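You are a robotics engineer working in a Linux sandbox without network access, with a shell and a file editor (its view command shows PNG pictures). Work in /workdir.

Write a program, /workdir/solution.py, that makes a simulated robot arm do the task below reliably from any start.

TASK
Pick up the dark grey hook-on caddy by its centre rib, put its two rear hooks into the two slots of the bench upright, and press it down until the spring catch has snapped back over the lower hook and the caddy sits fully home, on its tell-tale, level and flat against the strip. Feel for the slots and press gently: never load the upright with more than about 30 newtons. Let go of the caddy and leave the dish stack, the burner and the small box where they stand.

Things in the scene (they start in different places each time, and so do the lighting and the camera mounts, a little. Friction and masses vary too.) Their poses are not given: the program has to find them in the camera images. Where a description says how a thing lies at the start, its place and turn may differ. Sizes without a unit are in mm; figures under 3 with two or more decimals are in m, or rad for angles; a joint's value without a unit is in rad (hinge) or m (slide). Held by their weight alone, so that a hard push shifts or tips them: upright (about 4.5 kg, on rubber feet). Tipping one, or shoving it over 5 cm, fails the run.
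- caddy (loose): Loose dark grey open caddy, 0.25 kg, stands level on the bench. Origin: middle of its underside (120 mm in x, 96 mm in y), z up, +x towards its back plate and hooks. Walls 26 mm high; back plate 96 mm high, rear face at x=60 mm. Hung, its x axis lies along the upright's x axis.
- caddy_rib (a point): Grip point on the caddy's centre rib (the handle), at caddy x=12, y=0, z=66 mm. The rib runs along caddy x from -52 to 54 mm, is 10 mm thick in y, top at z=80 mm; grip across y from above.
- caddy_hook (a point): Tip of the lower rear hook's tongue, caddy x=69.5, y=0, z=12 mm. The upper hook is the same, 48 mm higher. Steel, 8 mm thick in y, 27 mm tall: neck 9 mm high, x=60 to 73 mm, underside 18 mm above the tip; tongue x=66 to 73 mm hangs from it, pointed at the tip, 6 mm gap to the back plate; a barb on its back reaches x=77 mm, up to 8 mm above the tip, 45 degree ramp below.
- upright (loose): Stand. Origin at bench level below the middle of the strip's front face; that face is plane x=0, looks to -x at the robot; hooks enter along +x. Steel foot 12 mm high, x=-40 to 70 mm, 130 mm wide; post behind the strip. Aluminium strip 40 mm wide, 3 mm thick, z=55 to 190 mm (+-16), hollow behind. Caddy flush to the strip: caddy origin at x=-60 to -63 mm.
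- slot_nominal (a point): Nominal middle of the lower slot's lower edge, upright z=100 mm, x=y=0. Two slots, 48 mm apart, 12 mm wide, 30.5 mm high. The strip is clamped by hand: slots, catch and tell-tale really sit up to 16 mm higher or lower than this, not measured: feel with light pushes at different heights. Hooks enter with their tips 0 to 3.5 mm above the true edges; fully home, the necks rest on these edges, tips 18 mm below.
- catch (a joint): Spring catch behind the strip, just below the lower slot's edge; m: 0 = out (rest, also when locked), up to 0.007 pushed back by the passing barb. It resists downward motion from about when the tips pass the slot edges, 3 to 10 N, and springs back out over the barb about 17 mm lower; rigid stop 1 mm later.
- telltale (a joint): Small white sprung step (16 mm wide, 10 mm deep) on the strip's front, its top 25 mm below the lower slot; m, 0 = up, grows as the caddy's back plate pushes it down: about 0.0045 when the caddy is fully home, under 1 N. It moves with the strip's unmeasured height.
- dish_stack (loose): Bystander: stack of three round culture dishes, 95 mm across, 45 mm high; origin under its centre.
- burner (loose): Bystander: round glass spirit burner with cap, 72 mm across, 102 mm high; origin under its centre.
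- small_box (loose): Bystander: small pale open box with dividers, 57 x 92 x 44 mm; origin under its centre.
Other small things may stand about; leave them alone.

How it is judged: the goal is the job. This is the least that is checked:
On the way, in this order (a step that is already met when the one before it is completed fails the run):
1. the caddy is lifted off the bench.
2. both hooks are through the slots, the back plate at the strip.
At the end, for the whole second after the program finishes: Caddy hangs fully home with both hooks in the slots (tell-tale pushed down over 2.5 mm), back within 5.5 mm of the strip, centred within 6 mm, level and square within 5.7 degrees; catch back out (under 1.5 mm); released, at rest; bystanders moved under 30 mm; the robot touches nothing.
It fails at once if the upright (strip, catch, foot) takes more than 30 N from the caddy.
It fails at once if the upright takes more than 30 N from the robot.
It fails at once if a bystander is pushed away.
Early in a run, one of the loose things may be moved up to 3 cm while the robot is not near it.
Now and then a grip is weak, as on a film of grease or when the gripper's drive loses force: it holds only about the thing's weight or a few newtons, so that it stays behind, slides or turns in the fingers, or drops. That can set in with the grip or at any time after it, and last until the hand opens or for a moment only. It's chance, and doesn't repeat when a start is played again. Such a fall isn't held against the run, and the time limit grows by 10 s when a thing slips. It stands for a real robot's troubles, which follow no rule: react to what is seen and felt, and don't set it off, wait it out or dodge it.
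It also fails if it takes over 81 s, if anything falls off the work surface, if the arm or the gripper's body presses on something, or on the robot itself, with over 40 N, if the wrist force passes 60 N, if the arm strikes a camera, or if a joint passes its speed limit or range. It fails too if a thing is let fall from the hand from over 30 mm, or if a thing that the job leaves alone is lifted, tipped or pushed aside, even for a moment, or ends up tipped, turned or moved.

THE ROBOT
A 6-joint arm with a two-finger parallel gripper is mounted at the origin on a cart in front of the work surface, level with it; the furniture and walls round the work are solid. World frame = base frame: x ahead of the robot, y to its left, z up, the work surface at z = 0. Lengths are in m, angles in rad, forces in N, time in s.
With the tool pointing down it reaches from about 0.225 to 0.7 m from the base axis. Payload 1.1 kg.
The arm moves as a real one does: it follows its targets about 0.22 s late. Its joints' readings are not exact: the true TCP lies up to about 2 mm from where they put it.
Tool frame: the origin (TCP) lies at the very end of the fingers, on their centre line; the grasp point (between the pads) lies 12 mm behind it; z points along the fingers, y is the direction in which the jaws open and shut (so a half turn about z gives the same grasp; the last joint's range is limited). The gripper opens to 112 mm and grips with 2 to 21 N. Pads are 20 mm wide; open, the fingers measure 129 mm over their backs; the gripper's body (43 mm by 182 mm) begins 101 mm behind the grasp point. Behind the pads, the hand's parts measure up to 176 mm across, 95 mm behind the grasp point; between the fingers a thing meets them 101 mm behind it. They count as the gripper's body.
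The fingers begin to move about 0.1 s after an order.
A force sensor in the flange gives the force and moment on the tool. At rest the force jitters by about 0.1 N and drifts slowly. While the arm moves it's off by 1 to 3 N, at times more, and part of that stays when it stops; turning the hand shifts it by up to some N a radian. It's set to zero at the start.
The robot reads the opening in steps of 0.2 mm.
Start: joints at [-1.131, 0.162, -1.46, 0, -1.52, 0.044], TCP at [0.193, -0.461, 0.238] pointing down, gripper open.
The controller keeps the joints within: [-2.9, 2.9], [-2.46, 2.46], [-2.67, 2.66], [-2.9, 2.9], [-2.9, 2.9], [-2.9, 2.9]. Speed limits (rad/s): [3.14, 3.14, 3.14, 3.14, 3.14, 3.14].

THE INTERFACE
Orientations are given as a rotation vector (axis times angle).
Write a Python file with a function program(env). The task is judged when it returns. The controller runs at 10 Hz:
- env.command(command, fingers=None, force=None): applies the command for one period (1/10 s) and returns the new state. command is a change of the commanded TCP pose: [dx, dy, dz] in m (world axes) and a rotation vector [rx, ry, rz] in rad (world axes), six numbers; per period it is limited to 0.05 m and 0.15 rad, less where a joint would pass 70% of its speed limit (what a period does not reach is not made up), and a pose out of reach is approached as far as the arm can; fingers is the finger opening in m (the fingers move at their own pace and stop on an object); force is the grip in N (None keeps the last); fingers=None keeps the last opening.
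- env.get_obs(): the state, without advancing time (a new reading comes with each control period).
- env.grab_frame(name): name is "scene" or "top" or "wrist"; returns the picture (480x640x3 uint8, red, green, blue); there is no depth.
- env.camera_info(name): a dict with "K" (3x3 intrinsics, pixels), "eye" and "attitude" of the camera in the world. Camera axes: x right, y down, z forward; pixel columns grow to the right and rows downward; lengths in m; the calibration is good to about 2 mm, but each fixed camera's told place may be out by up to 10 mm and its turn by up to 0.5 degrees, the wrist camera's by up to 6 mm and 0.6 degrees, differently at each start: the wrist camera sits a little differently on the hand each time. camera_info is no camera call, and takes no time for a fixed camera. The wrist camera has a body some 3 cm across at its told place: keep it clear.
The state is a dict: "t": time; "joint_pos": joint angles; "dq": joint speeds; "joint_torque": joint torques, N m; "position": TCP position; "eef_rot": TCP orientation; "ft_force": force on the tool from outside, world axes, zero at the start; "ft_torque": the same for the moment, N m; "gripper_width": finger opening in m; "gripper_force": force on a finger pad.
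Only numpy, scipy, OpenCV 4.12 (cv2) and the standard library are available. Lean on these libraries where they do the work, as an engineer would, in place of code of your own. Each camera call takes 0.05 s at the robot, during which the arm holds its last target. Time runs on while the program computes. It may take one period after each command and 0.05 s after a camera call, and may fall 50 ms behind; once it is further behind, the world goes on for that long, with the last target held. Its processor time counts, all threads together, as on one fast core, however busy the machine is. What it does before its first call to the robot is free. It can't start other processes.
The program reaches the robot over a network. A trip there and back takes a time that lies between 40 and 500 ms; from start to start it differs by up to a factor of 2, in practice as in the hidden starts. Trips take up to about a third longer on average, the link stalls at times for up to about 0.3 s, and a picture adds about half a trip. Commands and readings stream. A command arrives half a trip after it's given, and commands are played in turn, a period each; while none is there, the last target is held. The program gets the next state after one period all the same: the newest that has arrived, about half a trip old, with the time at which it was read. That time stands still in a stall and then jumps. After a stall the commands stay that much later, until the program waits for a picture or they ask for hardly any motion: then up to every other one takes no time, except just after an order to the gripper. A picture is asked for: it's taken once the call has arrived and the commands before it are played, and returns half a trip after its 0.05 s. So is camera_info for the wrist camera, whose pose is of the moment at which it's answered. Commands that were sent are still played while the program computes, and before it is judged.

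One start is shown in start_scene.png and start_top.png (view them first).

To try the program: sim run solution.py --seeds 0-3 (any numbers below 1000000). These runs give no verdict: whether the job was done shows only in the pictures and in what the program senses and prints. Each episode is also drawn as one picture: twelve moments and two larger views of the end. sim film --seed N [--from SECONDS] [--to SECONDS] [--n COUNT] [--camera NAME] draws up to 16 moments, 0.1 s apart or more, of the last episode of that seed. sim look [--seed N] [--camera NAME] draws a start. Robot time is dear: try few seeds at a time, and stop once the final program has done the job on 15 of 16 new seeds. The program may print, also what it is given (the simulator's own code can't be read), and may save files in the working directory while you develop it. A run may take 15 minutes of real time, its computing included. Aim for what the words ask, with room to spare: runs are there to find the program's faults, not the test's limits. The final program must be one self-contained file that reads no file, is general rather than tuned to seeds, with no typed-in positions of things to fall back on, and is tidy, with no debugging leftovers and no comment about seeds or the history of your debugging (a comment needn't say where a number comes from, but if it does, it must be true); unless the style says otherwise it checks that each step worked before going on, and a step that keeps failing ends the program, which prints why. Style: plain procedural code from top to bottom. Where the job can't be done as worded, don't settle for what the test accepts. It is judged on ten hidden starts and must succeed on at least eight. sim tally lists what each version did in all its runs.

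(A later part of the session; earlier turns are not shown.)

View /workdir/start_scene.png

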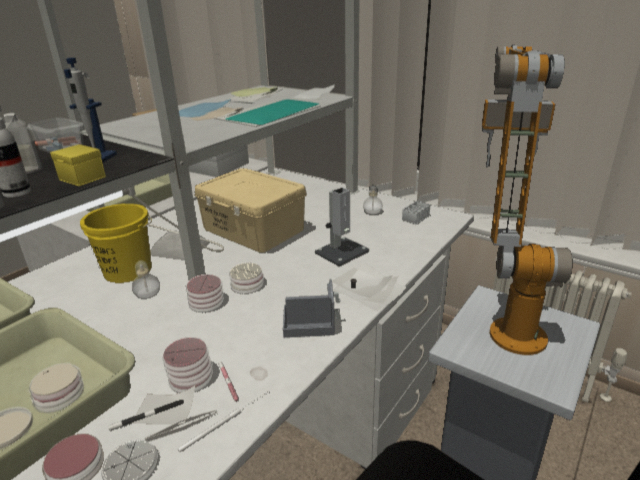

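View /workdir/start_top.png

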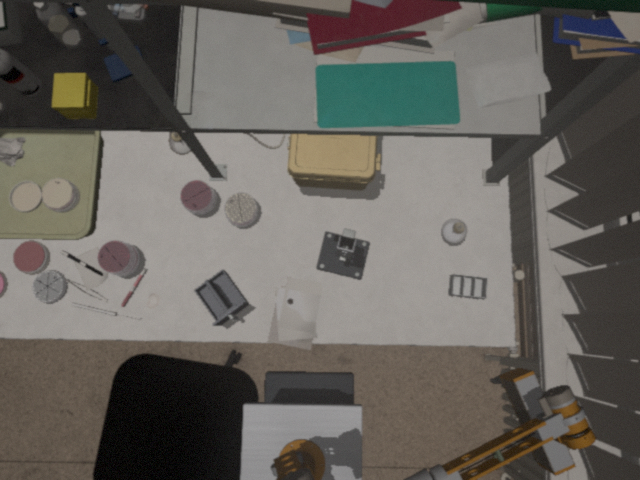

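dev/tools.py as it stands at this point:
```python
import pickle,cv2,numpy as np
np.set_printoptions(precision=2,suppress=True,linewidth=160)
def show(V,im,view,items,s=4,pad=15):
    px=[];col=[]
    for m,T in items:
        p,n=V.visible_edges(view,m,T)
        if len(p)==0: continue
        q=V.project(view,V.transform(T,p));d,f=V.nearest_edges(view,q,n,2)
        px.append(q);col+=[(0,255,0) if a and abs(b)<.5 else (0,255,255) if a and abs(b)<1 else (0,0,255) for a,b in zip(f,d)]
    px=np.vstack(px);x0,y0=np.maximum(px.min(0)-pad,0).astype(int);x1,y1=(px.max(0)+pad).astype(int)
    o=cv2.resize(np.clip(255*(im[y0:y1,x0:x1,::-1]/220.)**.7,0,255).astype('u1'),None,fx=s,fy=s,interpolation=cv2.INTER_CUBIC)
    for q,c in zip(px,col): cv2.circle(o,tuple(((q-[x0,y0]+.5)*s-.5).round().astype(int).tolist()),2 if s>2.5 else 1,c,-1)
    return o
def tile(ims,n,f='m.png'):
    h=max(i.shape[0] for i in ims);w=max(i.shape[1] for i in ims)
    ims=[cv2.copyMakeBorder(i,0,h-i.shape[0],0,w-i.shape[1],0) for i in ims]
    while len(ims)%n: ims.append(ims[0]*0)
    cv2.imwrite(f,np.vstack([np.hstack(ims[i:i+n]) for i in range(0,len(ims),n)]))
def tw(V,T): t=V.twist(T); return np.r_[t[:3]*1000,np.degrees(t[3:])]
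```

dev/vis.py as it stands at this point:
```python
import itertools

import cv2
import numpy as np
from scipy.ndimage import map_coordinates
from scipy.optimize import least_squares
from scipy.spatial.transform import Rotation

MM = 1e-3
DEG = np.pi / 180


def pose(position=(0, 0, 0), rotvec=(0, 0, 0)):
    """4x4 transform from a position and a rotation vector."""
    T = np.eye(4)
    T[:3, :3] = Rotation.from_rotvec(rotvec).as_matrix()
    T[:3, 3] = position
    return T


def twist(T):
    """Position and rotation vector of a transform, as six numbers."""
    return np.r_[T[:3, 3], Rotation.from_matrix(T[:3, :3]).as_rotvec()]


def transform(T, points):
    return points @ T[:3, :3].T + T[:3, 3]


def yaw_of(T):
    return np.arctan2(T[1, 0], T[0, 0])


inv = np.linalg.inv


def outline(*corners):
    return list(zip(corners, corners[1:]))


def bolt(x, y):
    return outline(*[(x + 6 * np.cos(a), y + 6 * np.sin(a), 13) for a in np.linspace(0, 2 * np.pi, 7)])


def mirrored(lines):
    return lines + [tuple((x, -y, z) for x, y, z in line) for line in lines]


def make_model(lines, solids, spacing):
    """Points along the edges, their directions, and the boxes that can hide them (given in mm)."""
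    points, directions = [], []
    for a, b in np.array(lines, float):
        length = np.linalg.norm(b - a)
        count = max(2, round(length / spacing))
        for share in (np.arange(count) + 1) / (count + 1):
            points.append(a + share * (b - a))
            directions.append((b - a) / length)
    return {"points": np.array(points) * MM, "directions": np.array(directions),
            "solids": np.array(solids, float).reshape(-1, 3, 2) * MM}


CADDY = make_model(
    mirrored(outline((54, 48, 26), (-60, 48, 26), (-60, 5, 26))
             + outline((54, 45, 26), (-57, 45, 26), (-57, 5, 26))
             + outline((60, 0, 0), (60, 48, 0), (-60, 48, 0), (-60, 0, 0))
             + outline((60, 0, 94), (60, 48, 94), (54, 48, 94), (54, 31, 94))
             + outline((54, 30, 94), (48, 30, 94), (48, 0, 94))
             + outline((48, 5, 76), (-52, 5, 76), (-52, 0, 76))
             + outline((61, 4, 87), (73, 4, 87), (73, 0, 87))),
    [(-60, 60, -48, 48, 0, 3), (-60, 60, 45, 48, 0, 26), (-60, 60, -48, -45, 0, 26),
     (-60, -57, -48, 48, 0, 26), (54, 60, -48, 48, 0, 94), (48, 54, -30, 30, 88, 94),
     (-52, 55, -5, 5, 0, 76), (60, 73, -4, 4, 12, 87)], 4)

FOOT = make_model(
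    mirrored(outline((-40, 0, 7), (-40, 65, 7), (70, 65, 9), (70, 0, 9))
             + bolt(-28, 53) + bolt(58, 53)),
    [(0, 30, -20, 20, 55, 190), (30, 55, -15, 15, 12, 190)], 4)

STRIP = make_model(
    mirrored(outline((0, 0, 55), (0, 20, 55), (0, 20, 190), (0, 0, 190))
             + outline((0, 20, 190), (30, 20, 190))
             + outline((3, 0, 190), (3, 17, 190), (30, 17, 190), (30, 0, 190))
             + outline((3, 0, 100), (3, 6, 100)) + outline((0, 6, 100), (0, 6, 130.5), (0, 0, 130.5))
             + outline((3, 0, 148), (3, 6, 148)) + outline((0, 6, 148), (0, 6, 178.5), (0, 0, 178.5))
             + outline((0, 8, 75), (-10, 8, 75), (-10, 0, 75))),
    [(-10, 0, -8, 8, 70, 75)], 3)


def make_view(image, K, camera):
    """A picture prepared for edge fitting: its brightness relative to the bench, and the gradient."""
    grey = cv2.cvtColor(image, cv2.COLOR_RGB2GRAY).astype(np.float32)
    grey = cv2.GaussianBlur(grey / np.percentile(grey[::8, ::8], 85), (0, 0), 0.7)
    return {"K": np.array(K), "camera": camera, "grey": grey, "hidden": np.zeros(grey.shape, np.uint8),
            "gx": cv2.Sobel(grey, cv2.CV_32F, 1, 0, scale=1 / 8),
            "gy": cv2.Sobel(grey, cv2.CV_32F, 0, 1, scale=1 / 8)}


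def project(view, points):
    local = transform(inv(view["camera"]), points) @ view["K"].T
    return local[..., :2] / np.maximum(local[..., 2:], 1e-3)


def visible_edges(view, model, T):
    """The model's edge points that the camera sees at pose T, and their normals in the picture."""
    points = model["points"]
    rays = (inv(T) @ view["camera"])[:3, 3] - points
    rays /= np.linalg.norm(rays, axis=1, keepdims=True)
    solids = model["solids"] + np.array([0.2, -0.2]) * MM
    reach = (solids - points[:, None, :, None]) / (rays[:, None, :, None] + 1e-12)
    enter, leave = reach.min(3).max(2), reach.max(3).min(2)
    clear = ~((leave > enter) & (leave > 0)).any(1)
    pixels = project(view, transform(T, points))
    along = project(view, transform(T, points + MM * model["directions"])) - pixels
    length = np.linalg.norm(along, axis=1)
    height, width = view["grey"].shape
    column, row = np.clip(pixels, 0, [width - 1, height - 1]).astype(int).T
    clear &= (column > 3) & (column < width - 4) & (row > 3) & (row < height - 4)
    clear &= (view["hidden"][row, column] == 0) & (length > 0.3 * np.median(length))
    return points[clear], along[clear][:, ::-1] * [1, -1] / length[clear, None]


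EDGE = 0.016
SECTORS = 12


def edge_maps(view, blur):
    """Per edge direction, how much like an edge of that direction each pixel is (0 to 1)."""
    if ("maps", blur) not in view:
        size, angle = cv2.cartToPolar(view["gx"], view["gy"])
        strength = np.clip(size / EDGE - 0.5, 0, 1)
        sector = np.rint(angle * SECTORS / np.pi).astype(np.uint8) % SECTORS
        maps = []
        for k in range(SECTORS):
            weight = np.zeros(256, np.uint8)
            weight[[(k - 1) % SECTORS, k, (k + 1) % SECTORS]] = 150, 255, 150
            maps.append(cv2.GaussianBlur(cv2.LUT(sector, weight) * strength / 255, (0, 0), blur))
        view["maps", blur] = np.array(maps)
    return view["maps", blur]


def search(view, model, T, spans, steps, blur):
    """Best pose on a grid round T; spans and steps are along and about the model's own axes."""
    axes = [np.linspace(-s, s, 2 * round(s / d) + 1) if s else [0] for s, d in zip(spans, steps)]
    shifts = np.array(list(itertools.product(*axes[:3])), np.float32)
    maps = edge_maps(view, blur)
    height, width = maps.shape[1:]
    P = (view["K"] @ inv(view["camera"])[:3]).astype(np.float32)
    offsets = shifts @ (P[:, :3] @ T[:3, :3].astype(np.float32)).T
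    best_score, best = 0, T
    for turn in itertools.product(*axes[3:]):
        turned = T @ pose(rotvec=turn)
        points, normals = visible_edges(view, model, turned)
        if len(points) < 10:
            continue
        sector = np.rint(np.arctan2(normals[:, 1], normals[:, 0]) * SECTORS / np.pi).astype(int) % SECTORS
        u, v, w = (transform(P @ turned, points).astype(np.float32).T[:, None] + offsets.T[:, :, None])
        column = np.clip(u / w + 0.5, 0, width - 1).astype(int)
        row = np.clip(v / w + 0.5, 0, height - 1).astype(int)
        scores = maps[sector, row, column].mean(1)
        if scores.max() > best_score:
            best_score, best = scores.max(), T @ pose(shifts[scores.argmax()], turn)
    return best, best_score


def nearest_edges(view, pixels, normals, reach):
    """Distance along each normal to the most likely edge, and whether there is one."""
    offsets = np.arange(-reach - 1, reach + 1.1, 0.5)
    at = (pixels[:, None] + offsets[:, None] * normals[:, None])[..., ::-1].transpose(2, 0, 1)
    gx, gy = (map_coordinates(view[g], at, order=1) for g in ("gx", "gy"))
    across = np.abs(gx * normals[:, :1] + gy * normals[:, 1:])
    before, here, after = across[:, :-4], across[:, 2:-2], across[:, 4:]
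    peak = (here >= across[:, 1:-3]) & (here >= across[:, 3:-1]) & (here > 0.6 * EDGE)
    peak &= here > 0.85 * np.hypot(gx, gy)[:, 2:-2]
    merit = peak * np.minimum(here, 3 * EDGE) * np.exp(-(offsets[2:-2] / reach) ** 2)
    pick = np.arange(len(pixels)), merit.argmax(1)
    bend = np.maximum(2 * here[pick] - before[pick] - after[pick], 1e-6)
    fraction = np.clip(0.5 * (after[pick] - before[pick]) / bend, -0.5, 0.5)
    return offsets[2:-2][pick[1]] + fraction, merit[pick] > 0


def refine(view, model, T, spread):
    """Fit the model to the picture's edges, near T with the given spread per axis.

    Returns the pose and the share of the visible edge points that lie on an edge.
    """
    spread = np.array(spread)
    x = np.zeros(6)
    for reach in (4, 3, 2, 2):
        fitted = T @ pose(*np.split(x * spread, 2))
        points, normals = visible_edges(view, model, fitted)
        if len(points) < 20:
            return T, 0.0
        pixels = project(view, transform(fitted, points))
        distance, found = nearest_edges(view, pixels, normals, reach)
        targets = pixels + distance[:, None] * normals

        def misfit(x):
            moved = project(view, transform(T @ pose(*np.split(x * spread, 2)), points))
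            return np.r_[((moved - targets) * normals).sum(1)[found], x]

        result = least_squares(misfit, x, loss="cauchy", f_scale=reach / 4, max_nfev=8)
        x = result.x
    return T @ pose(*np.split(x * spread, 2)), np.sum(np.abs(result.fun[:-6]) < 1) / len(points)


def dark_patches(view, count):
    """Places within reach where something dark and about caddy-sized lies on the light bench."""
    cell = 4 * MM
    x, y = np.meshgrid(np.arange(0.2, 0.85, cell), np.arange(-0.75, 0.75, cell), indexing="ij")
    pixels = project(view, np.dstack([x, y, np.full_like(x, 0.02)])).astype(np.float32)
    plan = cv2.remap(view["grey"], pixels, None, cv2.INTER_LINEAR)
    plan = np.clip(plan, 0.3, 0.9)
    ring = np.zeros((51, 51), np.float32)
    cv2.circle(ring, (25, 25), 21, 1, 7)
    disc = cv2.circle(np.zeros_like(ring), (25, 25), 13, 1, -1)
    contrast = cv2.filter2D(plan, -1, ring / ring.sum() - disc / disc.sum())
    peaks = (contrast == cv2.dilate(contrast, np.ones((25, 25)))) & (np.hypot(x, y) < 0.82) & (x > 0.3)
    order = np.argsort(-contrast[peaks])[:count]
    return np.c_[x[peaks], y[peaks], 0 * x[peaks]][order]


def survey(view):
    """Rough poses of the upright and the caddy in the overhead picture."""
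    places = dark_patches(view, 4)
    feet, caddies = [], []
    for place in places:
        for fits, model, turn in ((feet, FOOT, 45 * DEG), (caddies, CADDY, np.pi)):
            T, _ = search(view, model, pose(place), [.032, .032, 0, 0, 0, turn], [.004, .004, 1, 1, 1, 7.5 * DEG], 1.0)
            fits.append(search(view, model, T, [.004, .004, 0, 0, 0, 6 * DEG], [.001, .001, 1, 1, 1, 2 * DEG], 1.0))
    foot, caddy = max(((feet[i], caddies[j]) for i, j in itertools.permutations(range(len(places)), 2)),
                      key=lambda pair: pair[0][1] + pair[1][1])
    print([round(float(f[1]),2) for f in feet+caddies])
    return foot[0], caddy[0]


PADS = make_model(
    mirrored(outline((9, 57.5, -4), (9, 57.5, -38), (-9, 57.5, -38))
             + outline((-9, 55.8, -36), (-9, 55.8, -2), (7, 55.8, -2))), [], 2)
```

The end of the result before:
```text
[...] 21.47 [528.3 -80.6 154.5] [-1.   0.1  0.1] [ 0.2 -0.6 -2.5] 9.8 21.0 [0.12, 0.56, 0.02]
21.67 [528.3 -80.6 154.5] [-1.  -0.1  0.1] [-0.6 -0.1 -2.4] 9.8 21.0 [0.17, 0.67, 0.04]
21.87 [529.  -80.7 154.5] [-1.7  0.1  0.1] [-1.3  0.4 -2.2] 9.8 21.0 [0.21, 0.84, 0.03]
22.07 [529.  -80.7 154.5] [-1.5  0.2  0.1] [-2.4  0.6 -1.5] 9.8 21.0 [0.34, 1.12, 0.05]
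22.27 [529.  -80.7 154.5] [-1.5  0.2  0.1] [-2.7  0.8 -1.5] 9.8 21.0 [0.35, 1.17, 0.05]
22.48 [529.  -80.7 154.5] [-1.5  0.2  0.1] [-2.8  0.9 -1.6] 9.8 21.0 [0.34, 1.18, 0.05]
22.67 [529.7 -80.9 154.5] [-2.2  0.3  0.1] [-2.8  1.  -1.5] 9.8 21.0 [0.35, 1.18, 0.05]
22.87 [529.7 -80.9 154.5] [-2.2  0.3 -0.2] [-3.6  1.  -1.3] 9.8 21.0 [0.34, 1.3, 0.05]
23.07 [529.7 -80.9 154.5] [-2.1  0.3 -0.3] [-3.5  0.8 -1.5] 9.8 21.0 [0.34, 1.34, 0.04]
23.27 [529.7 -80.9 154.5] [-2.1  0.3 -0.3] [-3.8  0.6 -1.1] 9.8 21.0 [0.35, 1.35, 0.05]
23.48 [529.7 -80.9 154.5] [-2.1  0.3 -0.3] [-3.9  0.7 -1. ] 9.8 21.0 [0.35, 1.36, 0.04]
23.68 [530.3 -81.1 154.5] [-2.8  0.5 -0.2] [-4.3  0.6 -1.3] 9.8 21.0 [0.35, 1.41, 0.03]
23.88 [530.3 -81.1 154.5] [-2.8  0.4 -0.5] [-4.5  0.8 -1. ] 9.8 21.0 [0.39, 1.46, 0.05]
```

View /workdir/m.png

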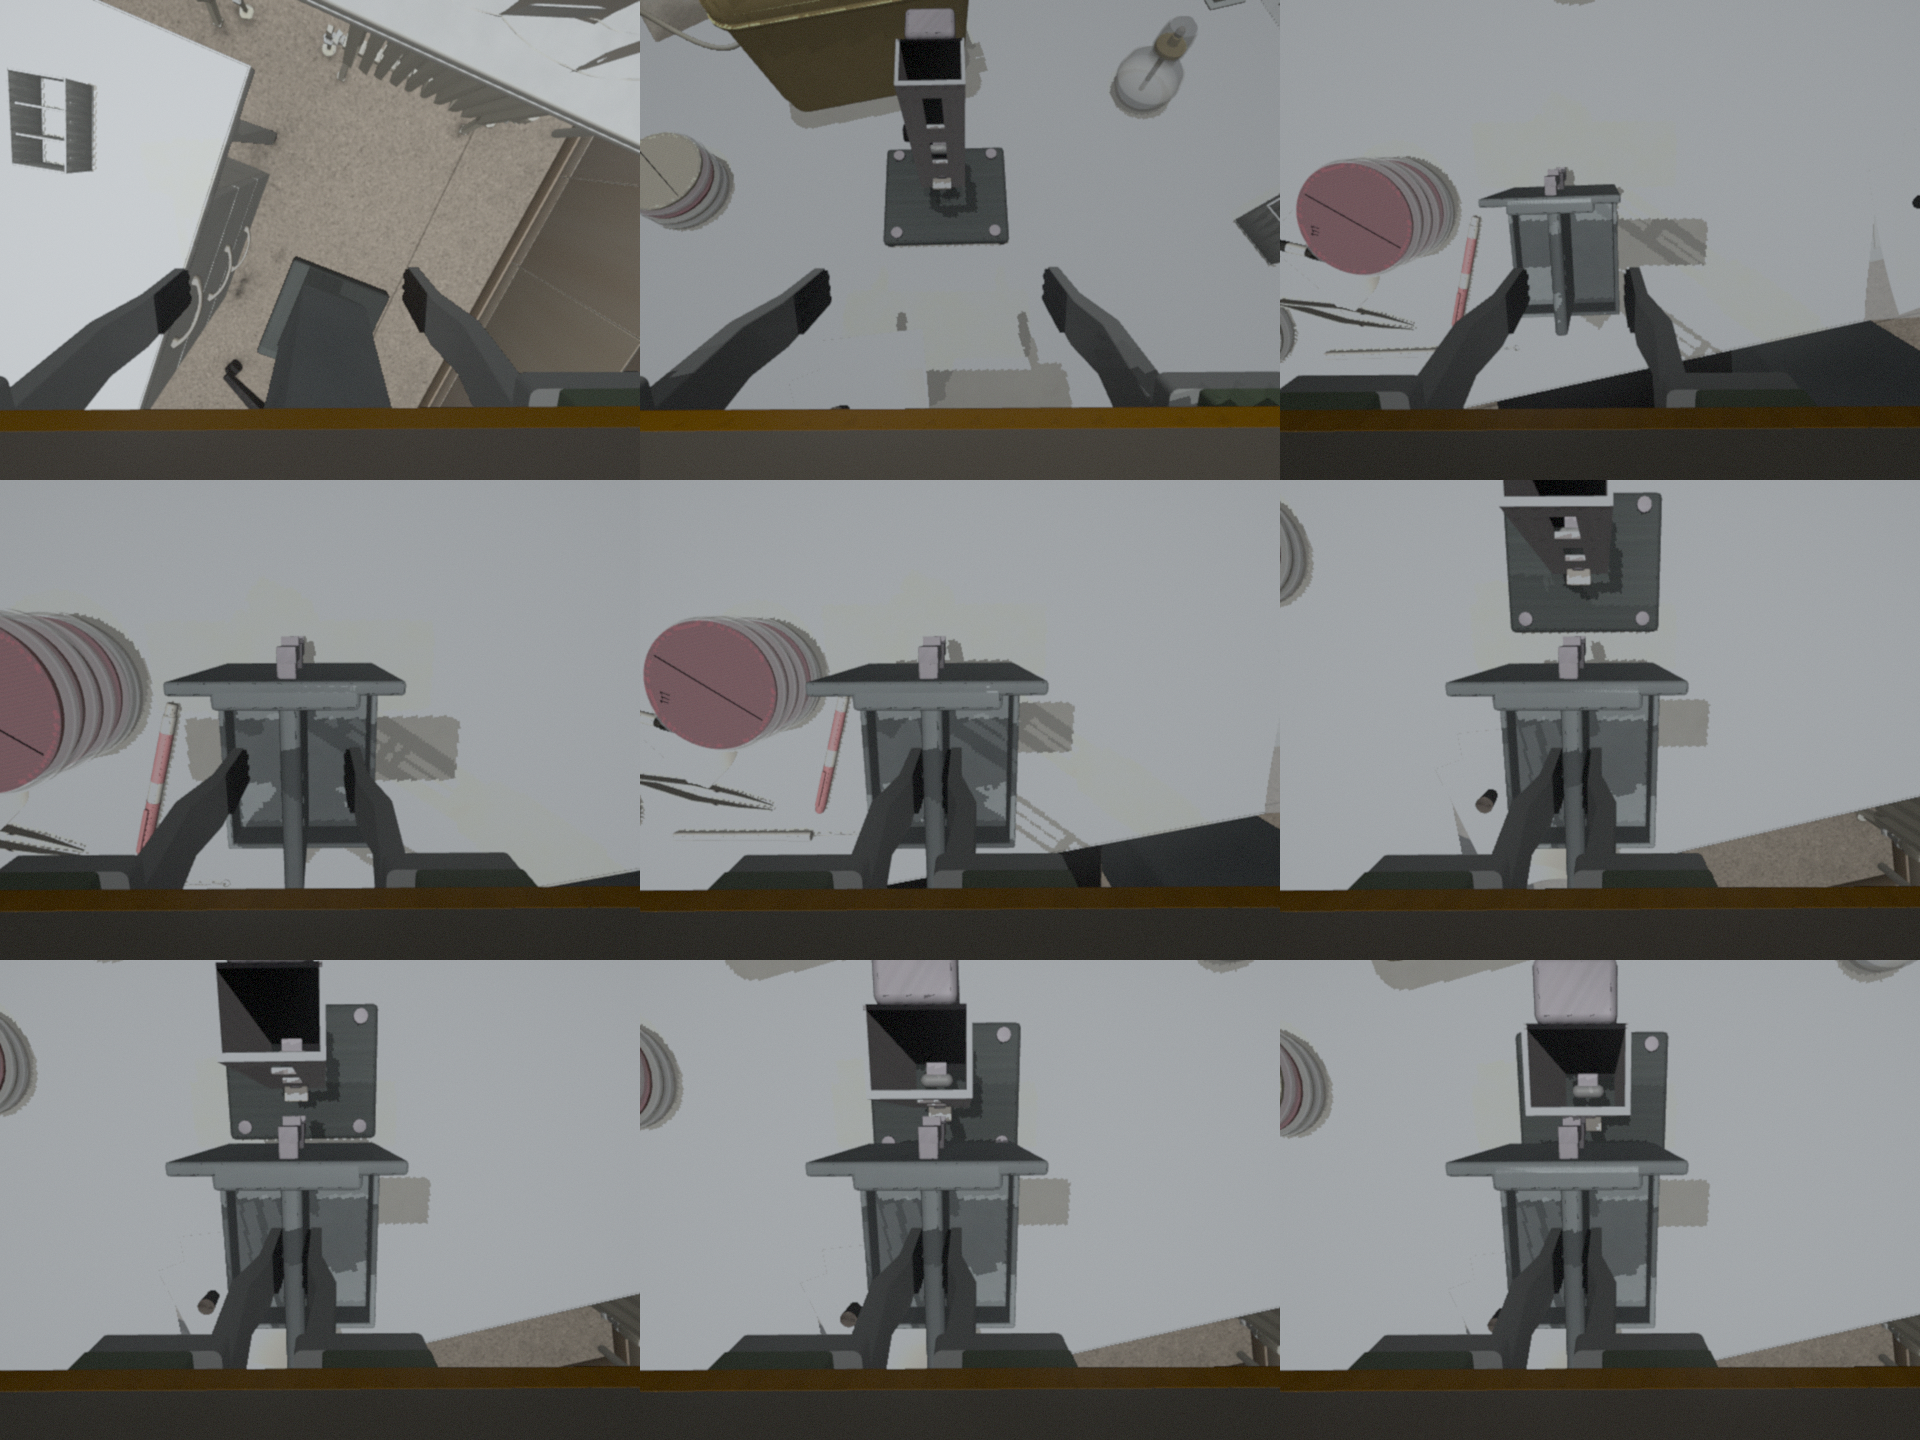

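```bash
cd /workdir; cat > dev/t4.py <<'E'
import sys,time;sys.path.insert(0,'dev')
import vis as V;from vis import *;from tools import *
L=pickle.load(open('d/run18.pk','rb'));c,o=L['info']['wrist'];M=lambda o:pose(o['position'],o['eef_rot'])
told=inv(M(o))@pose(c['eye'],c['attitude']);K=c['K'];F=L['frames'];print(tw(V,told))
v=make_view(F[1][1],K,told);T,s=search(v,PADS,pose(),[.008,.008,.008,0,0,0],[.001]*6,1.5);T,q=refine(v,PADS,T,[.005]*3+[1e-4,1e-4,.005])
a=show(V,F[1][1],v,[(PADS,T)],6);mount=inv(T)@told
vw=lambda i:make_view(F[i][1],K,M(F[i][2])@mount)
foot=pose((.5893,-.1007,0),(0,0,-14*DEG));strip=pose((.5895,-.101,.004),(0,0,-14*DEG));G=pose((0.012,0,0.0585))@pose(rotvec=(np.pi,0,0))
out=[]
for i in (2,6,8):
    v=vw(i);it=[(m,refine(v,m,T,[.004]*3+[.002,.002,.02])[0]) for m,T in((FOOT,foot),(STRIP,strip))]
    out.append(show(V,F[i][1],v,it,5))
tile(out,3)
v=vw(8);T,q=refine(v,CADDY,M(F[8][2])@inv(G),[.004,.004,.004,.02,.05,.02])
tile([show(V,F[8][1],v,[(CADDY,T)],6),a],1,'m2.png')
E
python3 dev/t4.py
```

View /workdir/m.png

View /workdir/m2.png

```text
[  69.06   14.15 -173.65  -10.83  -10.91   89.56]
```

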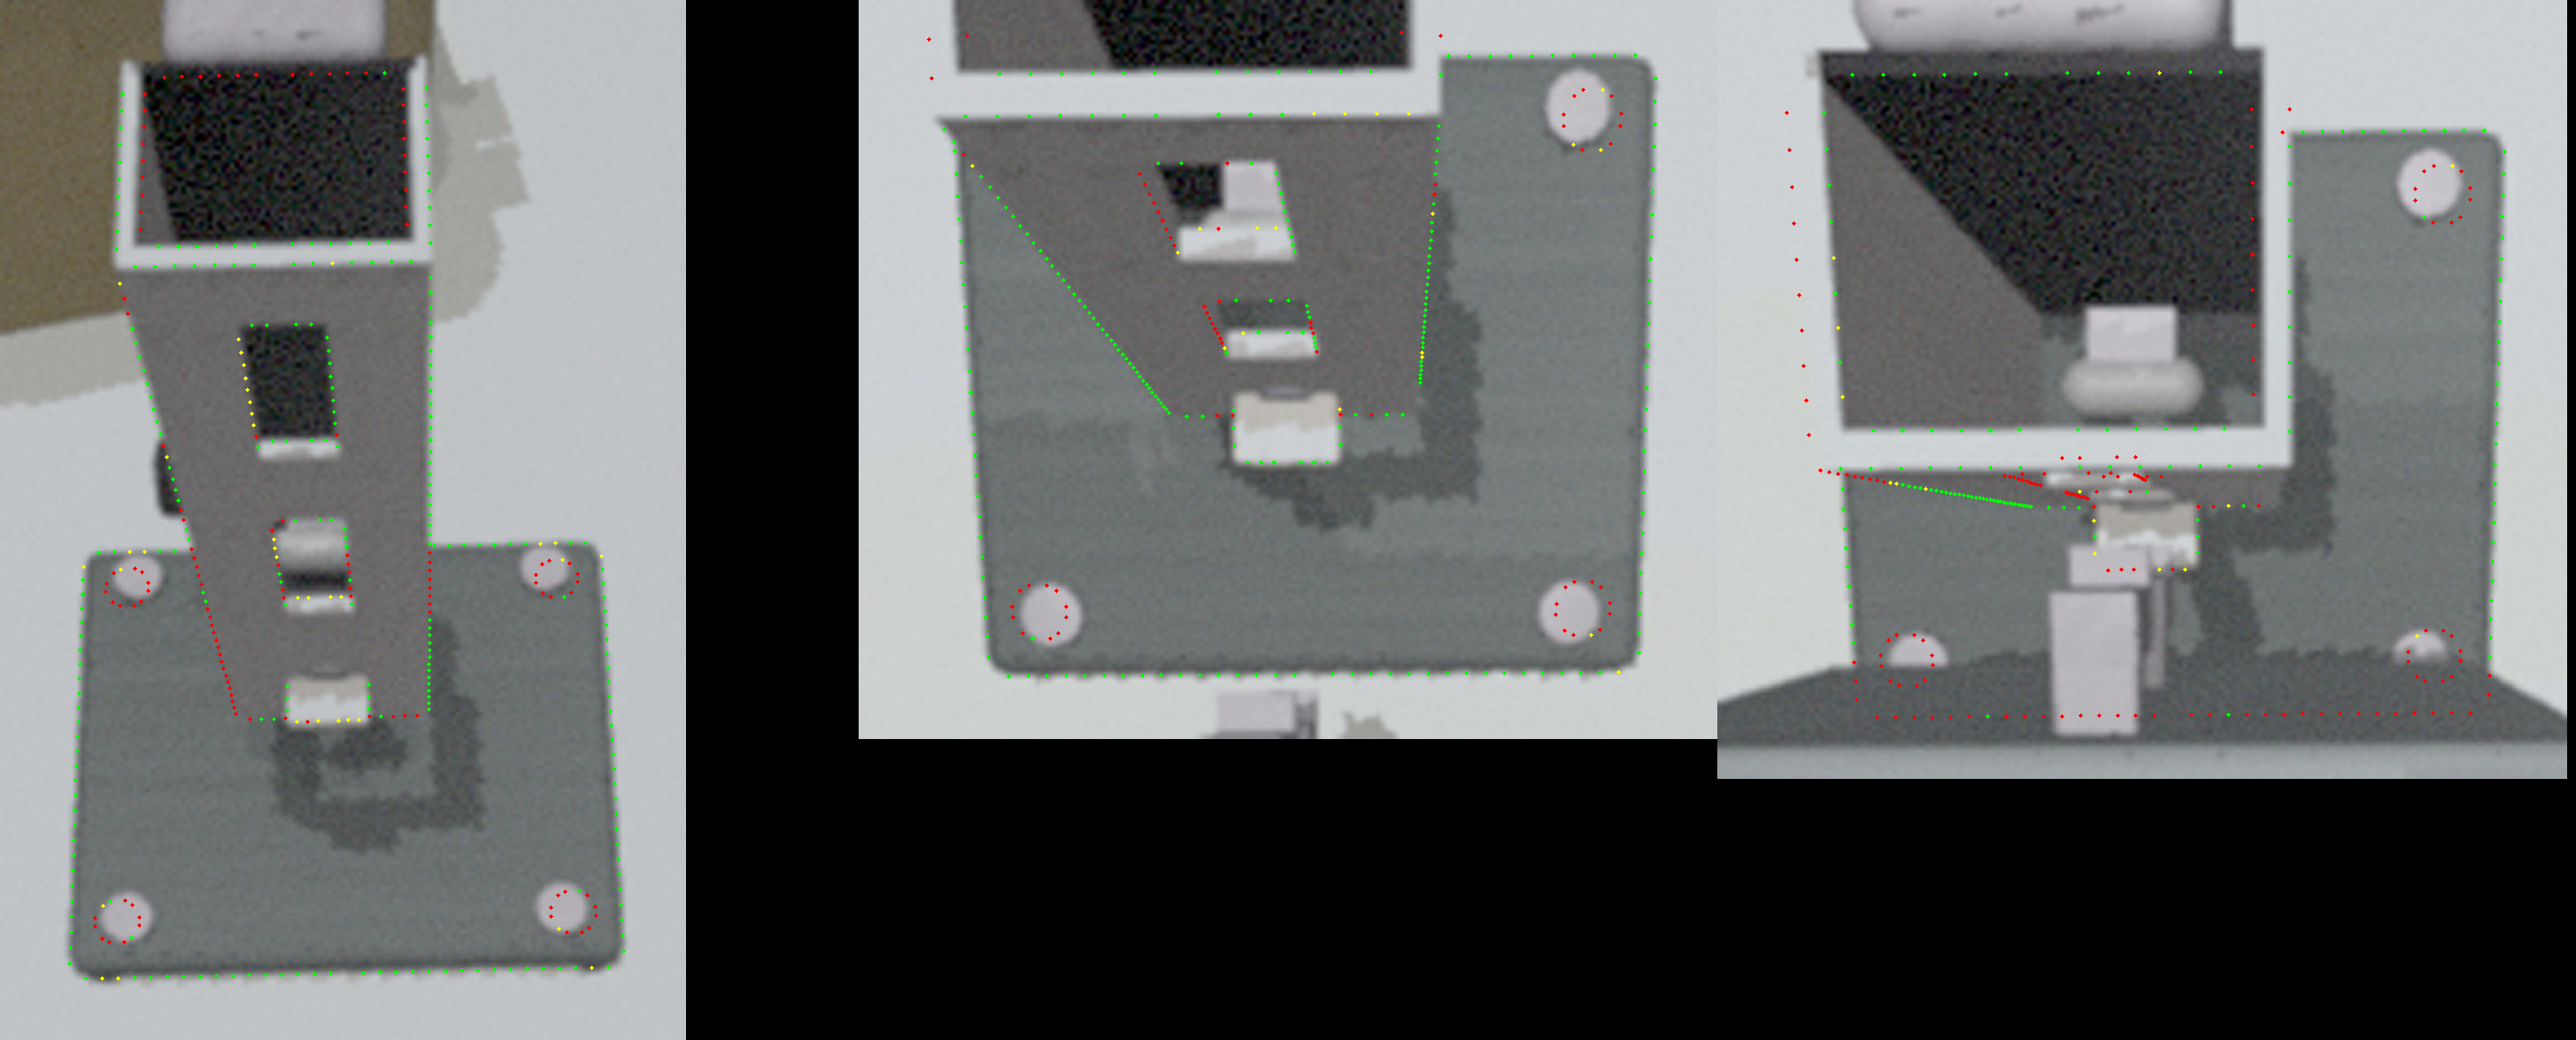

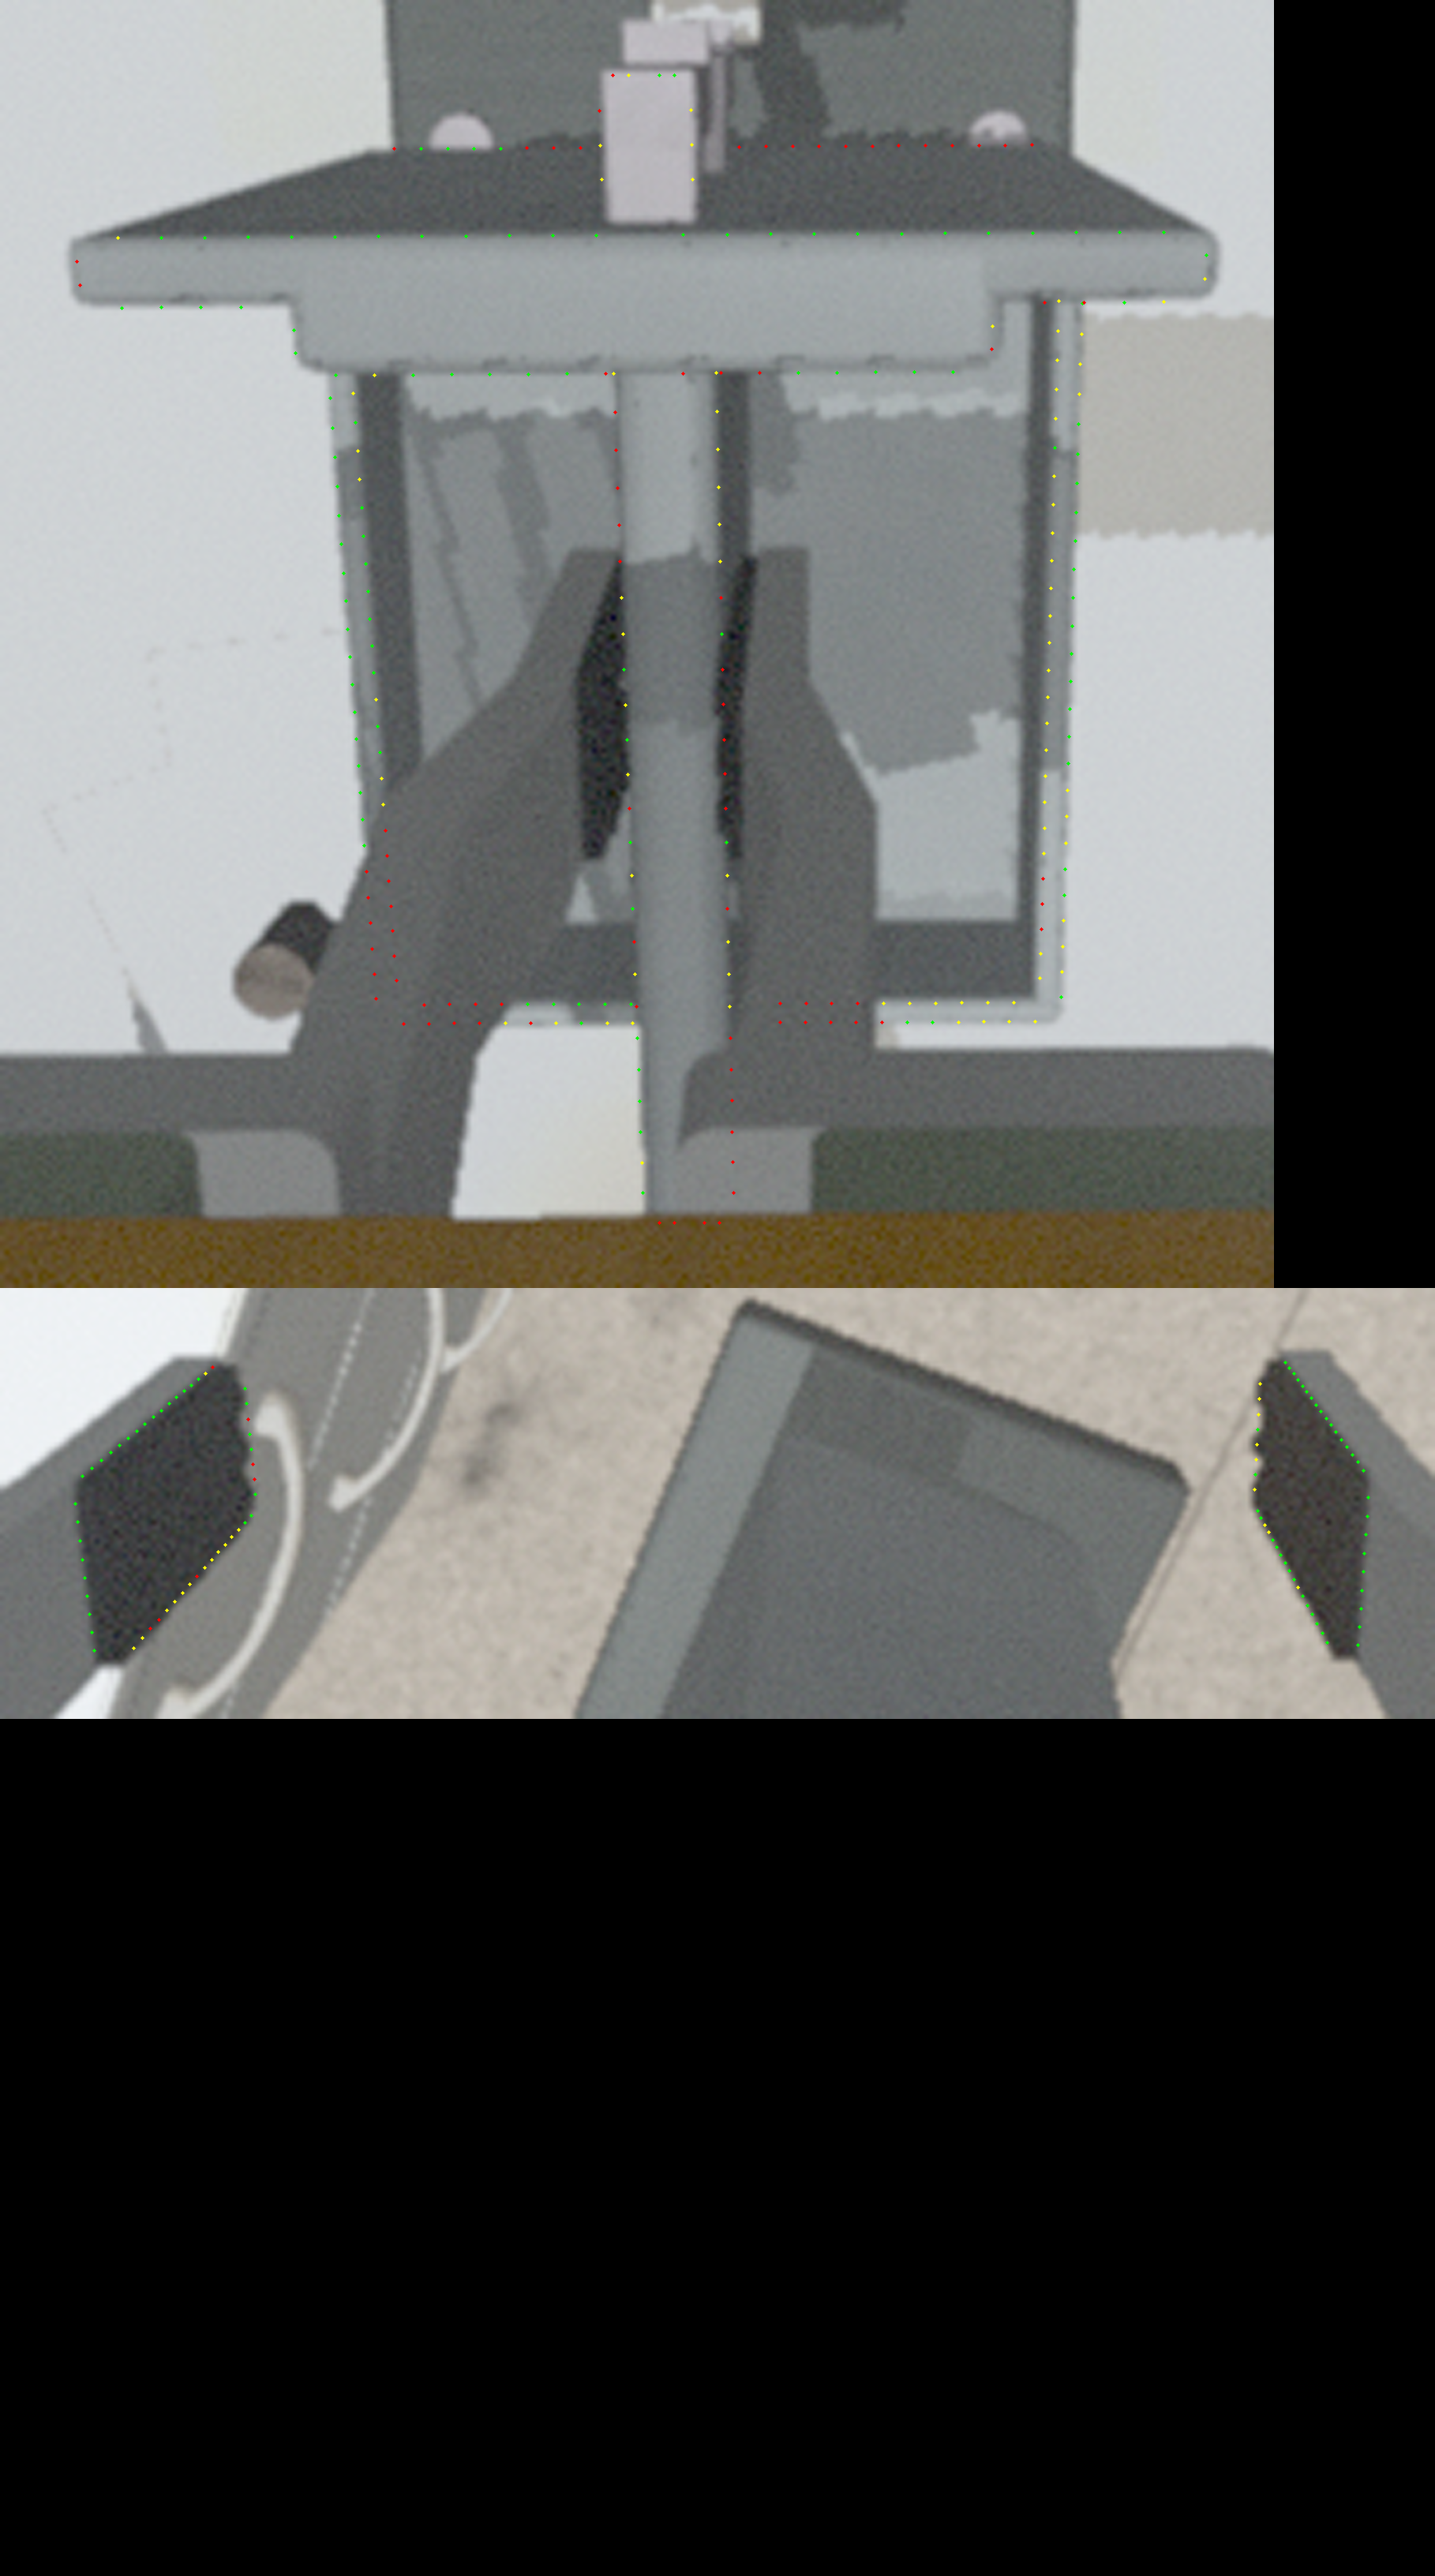

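```bash
cd /workdir; python3 - <<'E'
s=open('dev/vis.py').read()
a=s.index("        def misfit(x):");b=s.index("def dark_patches")
s=s[:a]+'''        def misfit(x):
            moved = project(view, transform(T @ pose(*np.split(x * spread, 2)), points))
            return ((moved - targets) * normals).sum(1)[found]

        def softened(x):
            error = misfit(x)
            return np.r_[np.sign(error) * np.sqrt(np.log1p((4 * error / reach) ** 2)), x]

        x = least_squares(softened, x, max_nfev=8).x
    return T @ pose(*np.split(x * spread, 2)), np.sum(np.abs(misfit(x)) < 1) / len(points)


'''+s[b:]
open('dev/vis.py','w').write(s)
E
cat > dev/t5.py <<'E'
import sys,time;sys.path.insert(0,'dev')
import vis as V;from vis import *;from tools import *
gam=float(sys.argv[1])
def mv(im,K,C):
    v=make_view(im,K,C);g=(cv2.cvtColor(im,cv2.COLOR_RGB2GRAY).astype('f4')/255)**gam;g=cv2.GaussianBlur(g/np.percentile(g,85),(0,0),.7)
    v['gx']=cv2.Sobel(g,5,1,0,scale=1/8);v['gy']=cv2.Sobel(g,5,0,1,scale=1/8);return v
M=lambda o:pose(o['position'],o['eef_rot'])
def cal(im,K,told):
    v=make_view(im,K,told);T,s=search(v,PADS,pose(),[.008,.008,.008,0,0,0],[.001]*6,1.5);T,q=refine(v,PADS,T,[.005]*3+[1e-4,1e-4,.005]);print('pads',tw(V,T),q);return inv(T)@told
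L=pickle.load(open('d/run18.pk','rb'));c,o=L['info']['wrist'];told=inv(M(o))@pose(c['eye'],c['attitude']);K=c['K'];F=L['frames']
m4=cal(F[1][1],K,told);vw=lambda i:mv(F[i][1],K,M(F[i][2])@m4)
im,c0,o=pickle.load(open('d/a0.pk','rb'));m0=cal(im,c0['K'],told)
def ld(n):
    im,c,o=pickle.load(open(f'd/{n}.pk','rb'));return mv(im,c['K'],M(o)@m0)
def init(v,m,T,zs=0.003):
    T,s=search(v,m,T,[.012,.012,zs,0,0,.04],[.001,.001,.0015,1,1,.02],1.2);return v,refine(v,m,T,[.005]*3+[.005,.005,.02])[0]
U0=pose((.607,-.237,0),(0,0,-16*DEG));U4=pose((.5893,-.1007,0),(0,0,-14*DEG));G=pose((0.012,0,0.0585))@pose(rotvec=(np.pi,0,0))
feet=[init(ld(n),FOOT,U0) for n in('a0','a1','a2')]+[init(vw(i),FOOT,U4) for i in(2,6,7)]
strips=[init(v,STRIP,T,.018) for v,T in feet]
cads=[init(ld(n),CADDY,pose((.49,.353,0),(0,0,-160.3*DEG))) for n in('b0','b1','b2')]+[init(vw(i),CADDY,pose((.455,.374,0),(0,0,-11.2*DEG))) for i in(3,4)]+[init(vw(i),CADDY,M(F[i][2])@inv(G)) for i in(5,6)]
def mfoot(bx,bx2,by,r,z1,z2,z3):
    b=lambda x,y:outline(*[(x+r*np.cos(a),y+r*np.sin(a),13) for a in np.linspace(0,2*np.pi,7)])
    return mirrored([((-40,0,z1),(-40,65,z1)),((-40,65,z2),(70,65,z2)),((70,65,z3),(70,0,z3))]+b(bx,by)+b(bx2,by))
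def mstrip(i,d,top,bot,tt):
    return mirrored(outline((0,0,bot),(0,20,bot),(0,20,top),(0,0,top))+outline((0,20,top),(30,20,top))+outline((3,0,top),(3,i,top),(30,i,top))+outline((d,i,top),(d,0,top))
             + outline((3, 0, 100), (3, 6, 100)) + outline((0, 6, 100), (0, 6, 130.5), (0, 0, 130.5))
             + outline((3, 0, 148), (3, 6, 148)) + outline((0, 6, 148), (0, 6, 178.5), (0, 0, 178.5))
             + outline((0, 8, tt), (-10, 8, tt), (-10, 0, tt)))
def mcad(w,z,z2,px,lx,ly,ry,rx,zr):
    return mirrored(outline((54, 48, 26), (-60, 48, 26), (-60, 5, 26))+ outline((54, 48-w, 26), (-60+w, 48-w, 26), (-60+w, 5, 26))
             + outline((60, 0, 0), (60, 48, 0), (-60, 48, 0), (-60, 0, 0))
             + outline((60, 0, z2), (60, 48, z2))+outline((60,48,z), (px, 48, z), (px, 31, z))+ outline((54, ly, z), (lx, ly, z), (lx, 0, z))
             + outline((48, ry, zr), (rx, ry, zr), (rx, 0, zr))+ outline((61, 4, 87), (73, 4, 87), (73, 0, 87)))
for name,fn,p0,base,obs,sp in(('foot',mfoot,[-28,59,51.5,6,7,9,9],FOOT,feet,4),('strip',mstrip,[17.5,31,190,55,75],STRIP,strips,3),('caddy',mcad,[3,95,95,54,48,30,5,-52,77],CADDY,cads,4)):
    p=np.array(p0,float);Ts=[T for v,T in obs]
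    cnt=[max(2,round(np.linalg.norm(b-a)/sp)) for a,b in np.array(fn(*p0),float)]
    def pts(p): return np.vstack([a+((np.arange(n)+1)/(n+1))[:,None]*(b-a) for (a,b),n in zip(np.array(fn(*p),float),cnt)])*MM
    dirs=np.vstack([[(b-a)/np.linalg.norm(b-a)]*n for (a,b),n in zip(np.array(fn(*p0),float),cnt)])
    for reach in(4,3,2,2,2):
        m=dict(points=pts(p),directions=dirs,solids=base['solids']+np.array([1,-1])*MM);D=[]
        for (v,_),T in zip(obs,Ts):
            P,n=visible_edges(v,m,T);idx=[int(np.argmin(((m['points']-q)**2).sum(1))) for q in P];px=project(v,transform(T,P));d,f=nearest_edges(v,px,n,reach)
            D.append((np.array(idx)[f],n[f],(px+d[:,None]*n)[f]))
        def res(x):
            Q=pts(x[:len(p)]);return np.concatenate([((project(v,transform(T@pose(y[:3]*MM,y[3:]*.005),Q[i]))-t)*n).sum(1) for (v,_),T,y,(i,n,t) in zip(obs,Ts,x[len(p):].reshape(-1,6),D)])
        r=least_squares(res,np.r_[p,np.zeros(6*len(obs))],loss='cauchy',f_scale=reach/4,max_nfev=15)
        Ts=[T@pose(y[:3]*MM,y[3:]*.005) for T,y in zip(Ts,r.x[len(p):].reshape(-1,6))];p=r.x[:len(p)]
    print(name,p,len(r.fun),np.median(abs(r.fun)))
    for T in Ts: print('   ',tw(V,T))
E
python3 dev/t5.py 1; python3 dev/t5.py 1.6 | grep -v '^   '
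```

```text
pads [ 1.94 -0.12  3.76  0.   -0.   -0.26] 0.9313725490196079
pads [-2.49  1.48 -2.42  0.   -0.   -0.17] 0.9215686274509803
foot [-28.92  59.7   50.07   6.45   8.94   5.36   7.55] 836 0.13350629500121464
    [ 609.37 -235.7     1.65   -0.46   -1.89  -16.18]
    [ 610.34 -237.23    1.25    0.21    0.51  -16.05]
    [ 611.67 -235.51    2.27    0.33    0.32  -15.9 ]
    [ 588.31 -100.34    1.92   -0.53   -1.51  -14.11]
    [ 588.94 -100.86    2.71    0.37    0.72  -14.07]
    [ 589.77 -100.44    2.25    0.91    0.62  -14.07]
strip [ 17.7   32.2  190.11  55.28  73.94] 1187 0.19719344366502603
    [ 610.54 -236.2    10.35    0.23   -0.    -15.86]
    [ 610.06 -237.26    9.35    0.1     0.05  -15.65]
    [ 611.49 -235.63    9.88    0.21    0.12  -15.9 ]
    [ 590.58 -101.01    3.47   -0.06   -0.3   -14.07]
    [ 589.26 -101.04    3.98    0.09   -0.03  -13.95]
    [590.43 -98.81  -3.12   0.7    0.08 -13.62]
caddy [  3.49  95.88  96.21  54.26  48.26  29.69   4.61 -47.77  79.32] 1717 0.20148517505545777
    [ 487.35  356.85   -2.09   -0.81    0.33 -160.79]
    [ 489.41  357.4    -3.95    0.14   -0.27 -160.84]
    [ 490.93  354.31   -2.32    0.14   -0.54 -160.84]
    [455.43 374.    -0.23  -0.43  -0.07 -11.39]
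    [455.71 373.43  -0.93   0.09  -0.02 -11.39]
    [455.38 372.04  68.88  -0.05  -0.01 -11.23]
    [471.41 -73.48  95.55  -0.04  -0.47 -14.04]
pads [ 1.94 -0.12  3.76  0.   -0.   -0.26] 0.9313725490196079
pads [-2.49  1.48 -2.42  0.   -0.   -0.17] 0.9215686274509803
foot [-28.9   59.66  49.98   6.36   9.36   5.31   7.51] 817 0.12609139238212863
strip [ 17.82  32.31 190.03  55.35  74.11] 1186 0.15585333223688036
caddy [  3.44  95.79  96.24  54.29  48.32  29.58   4.55 -51.67  79.29] 1699 0.20300624334337714
```

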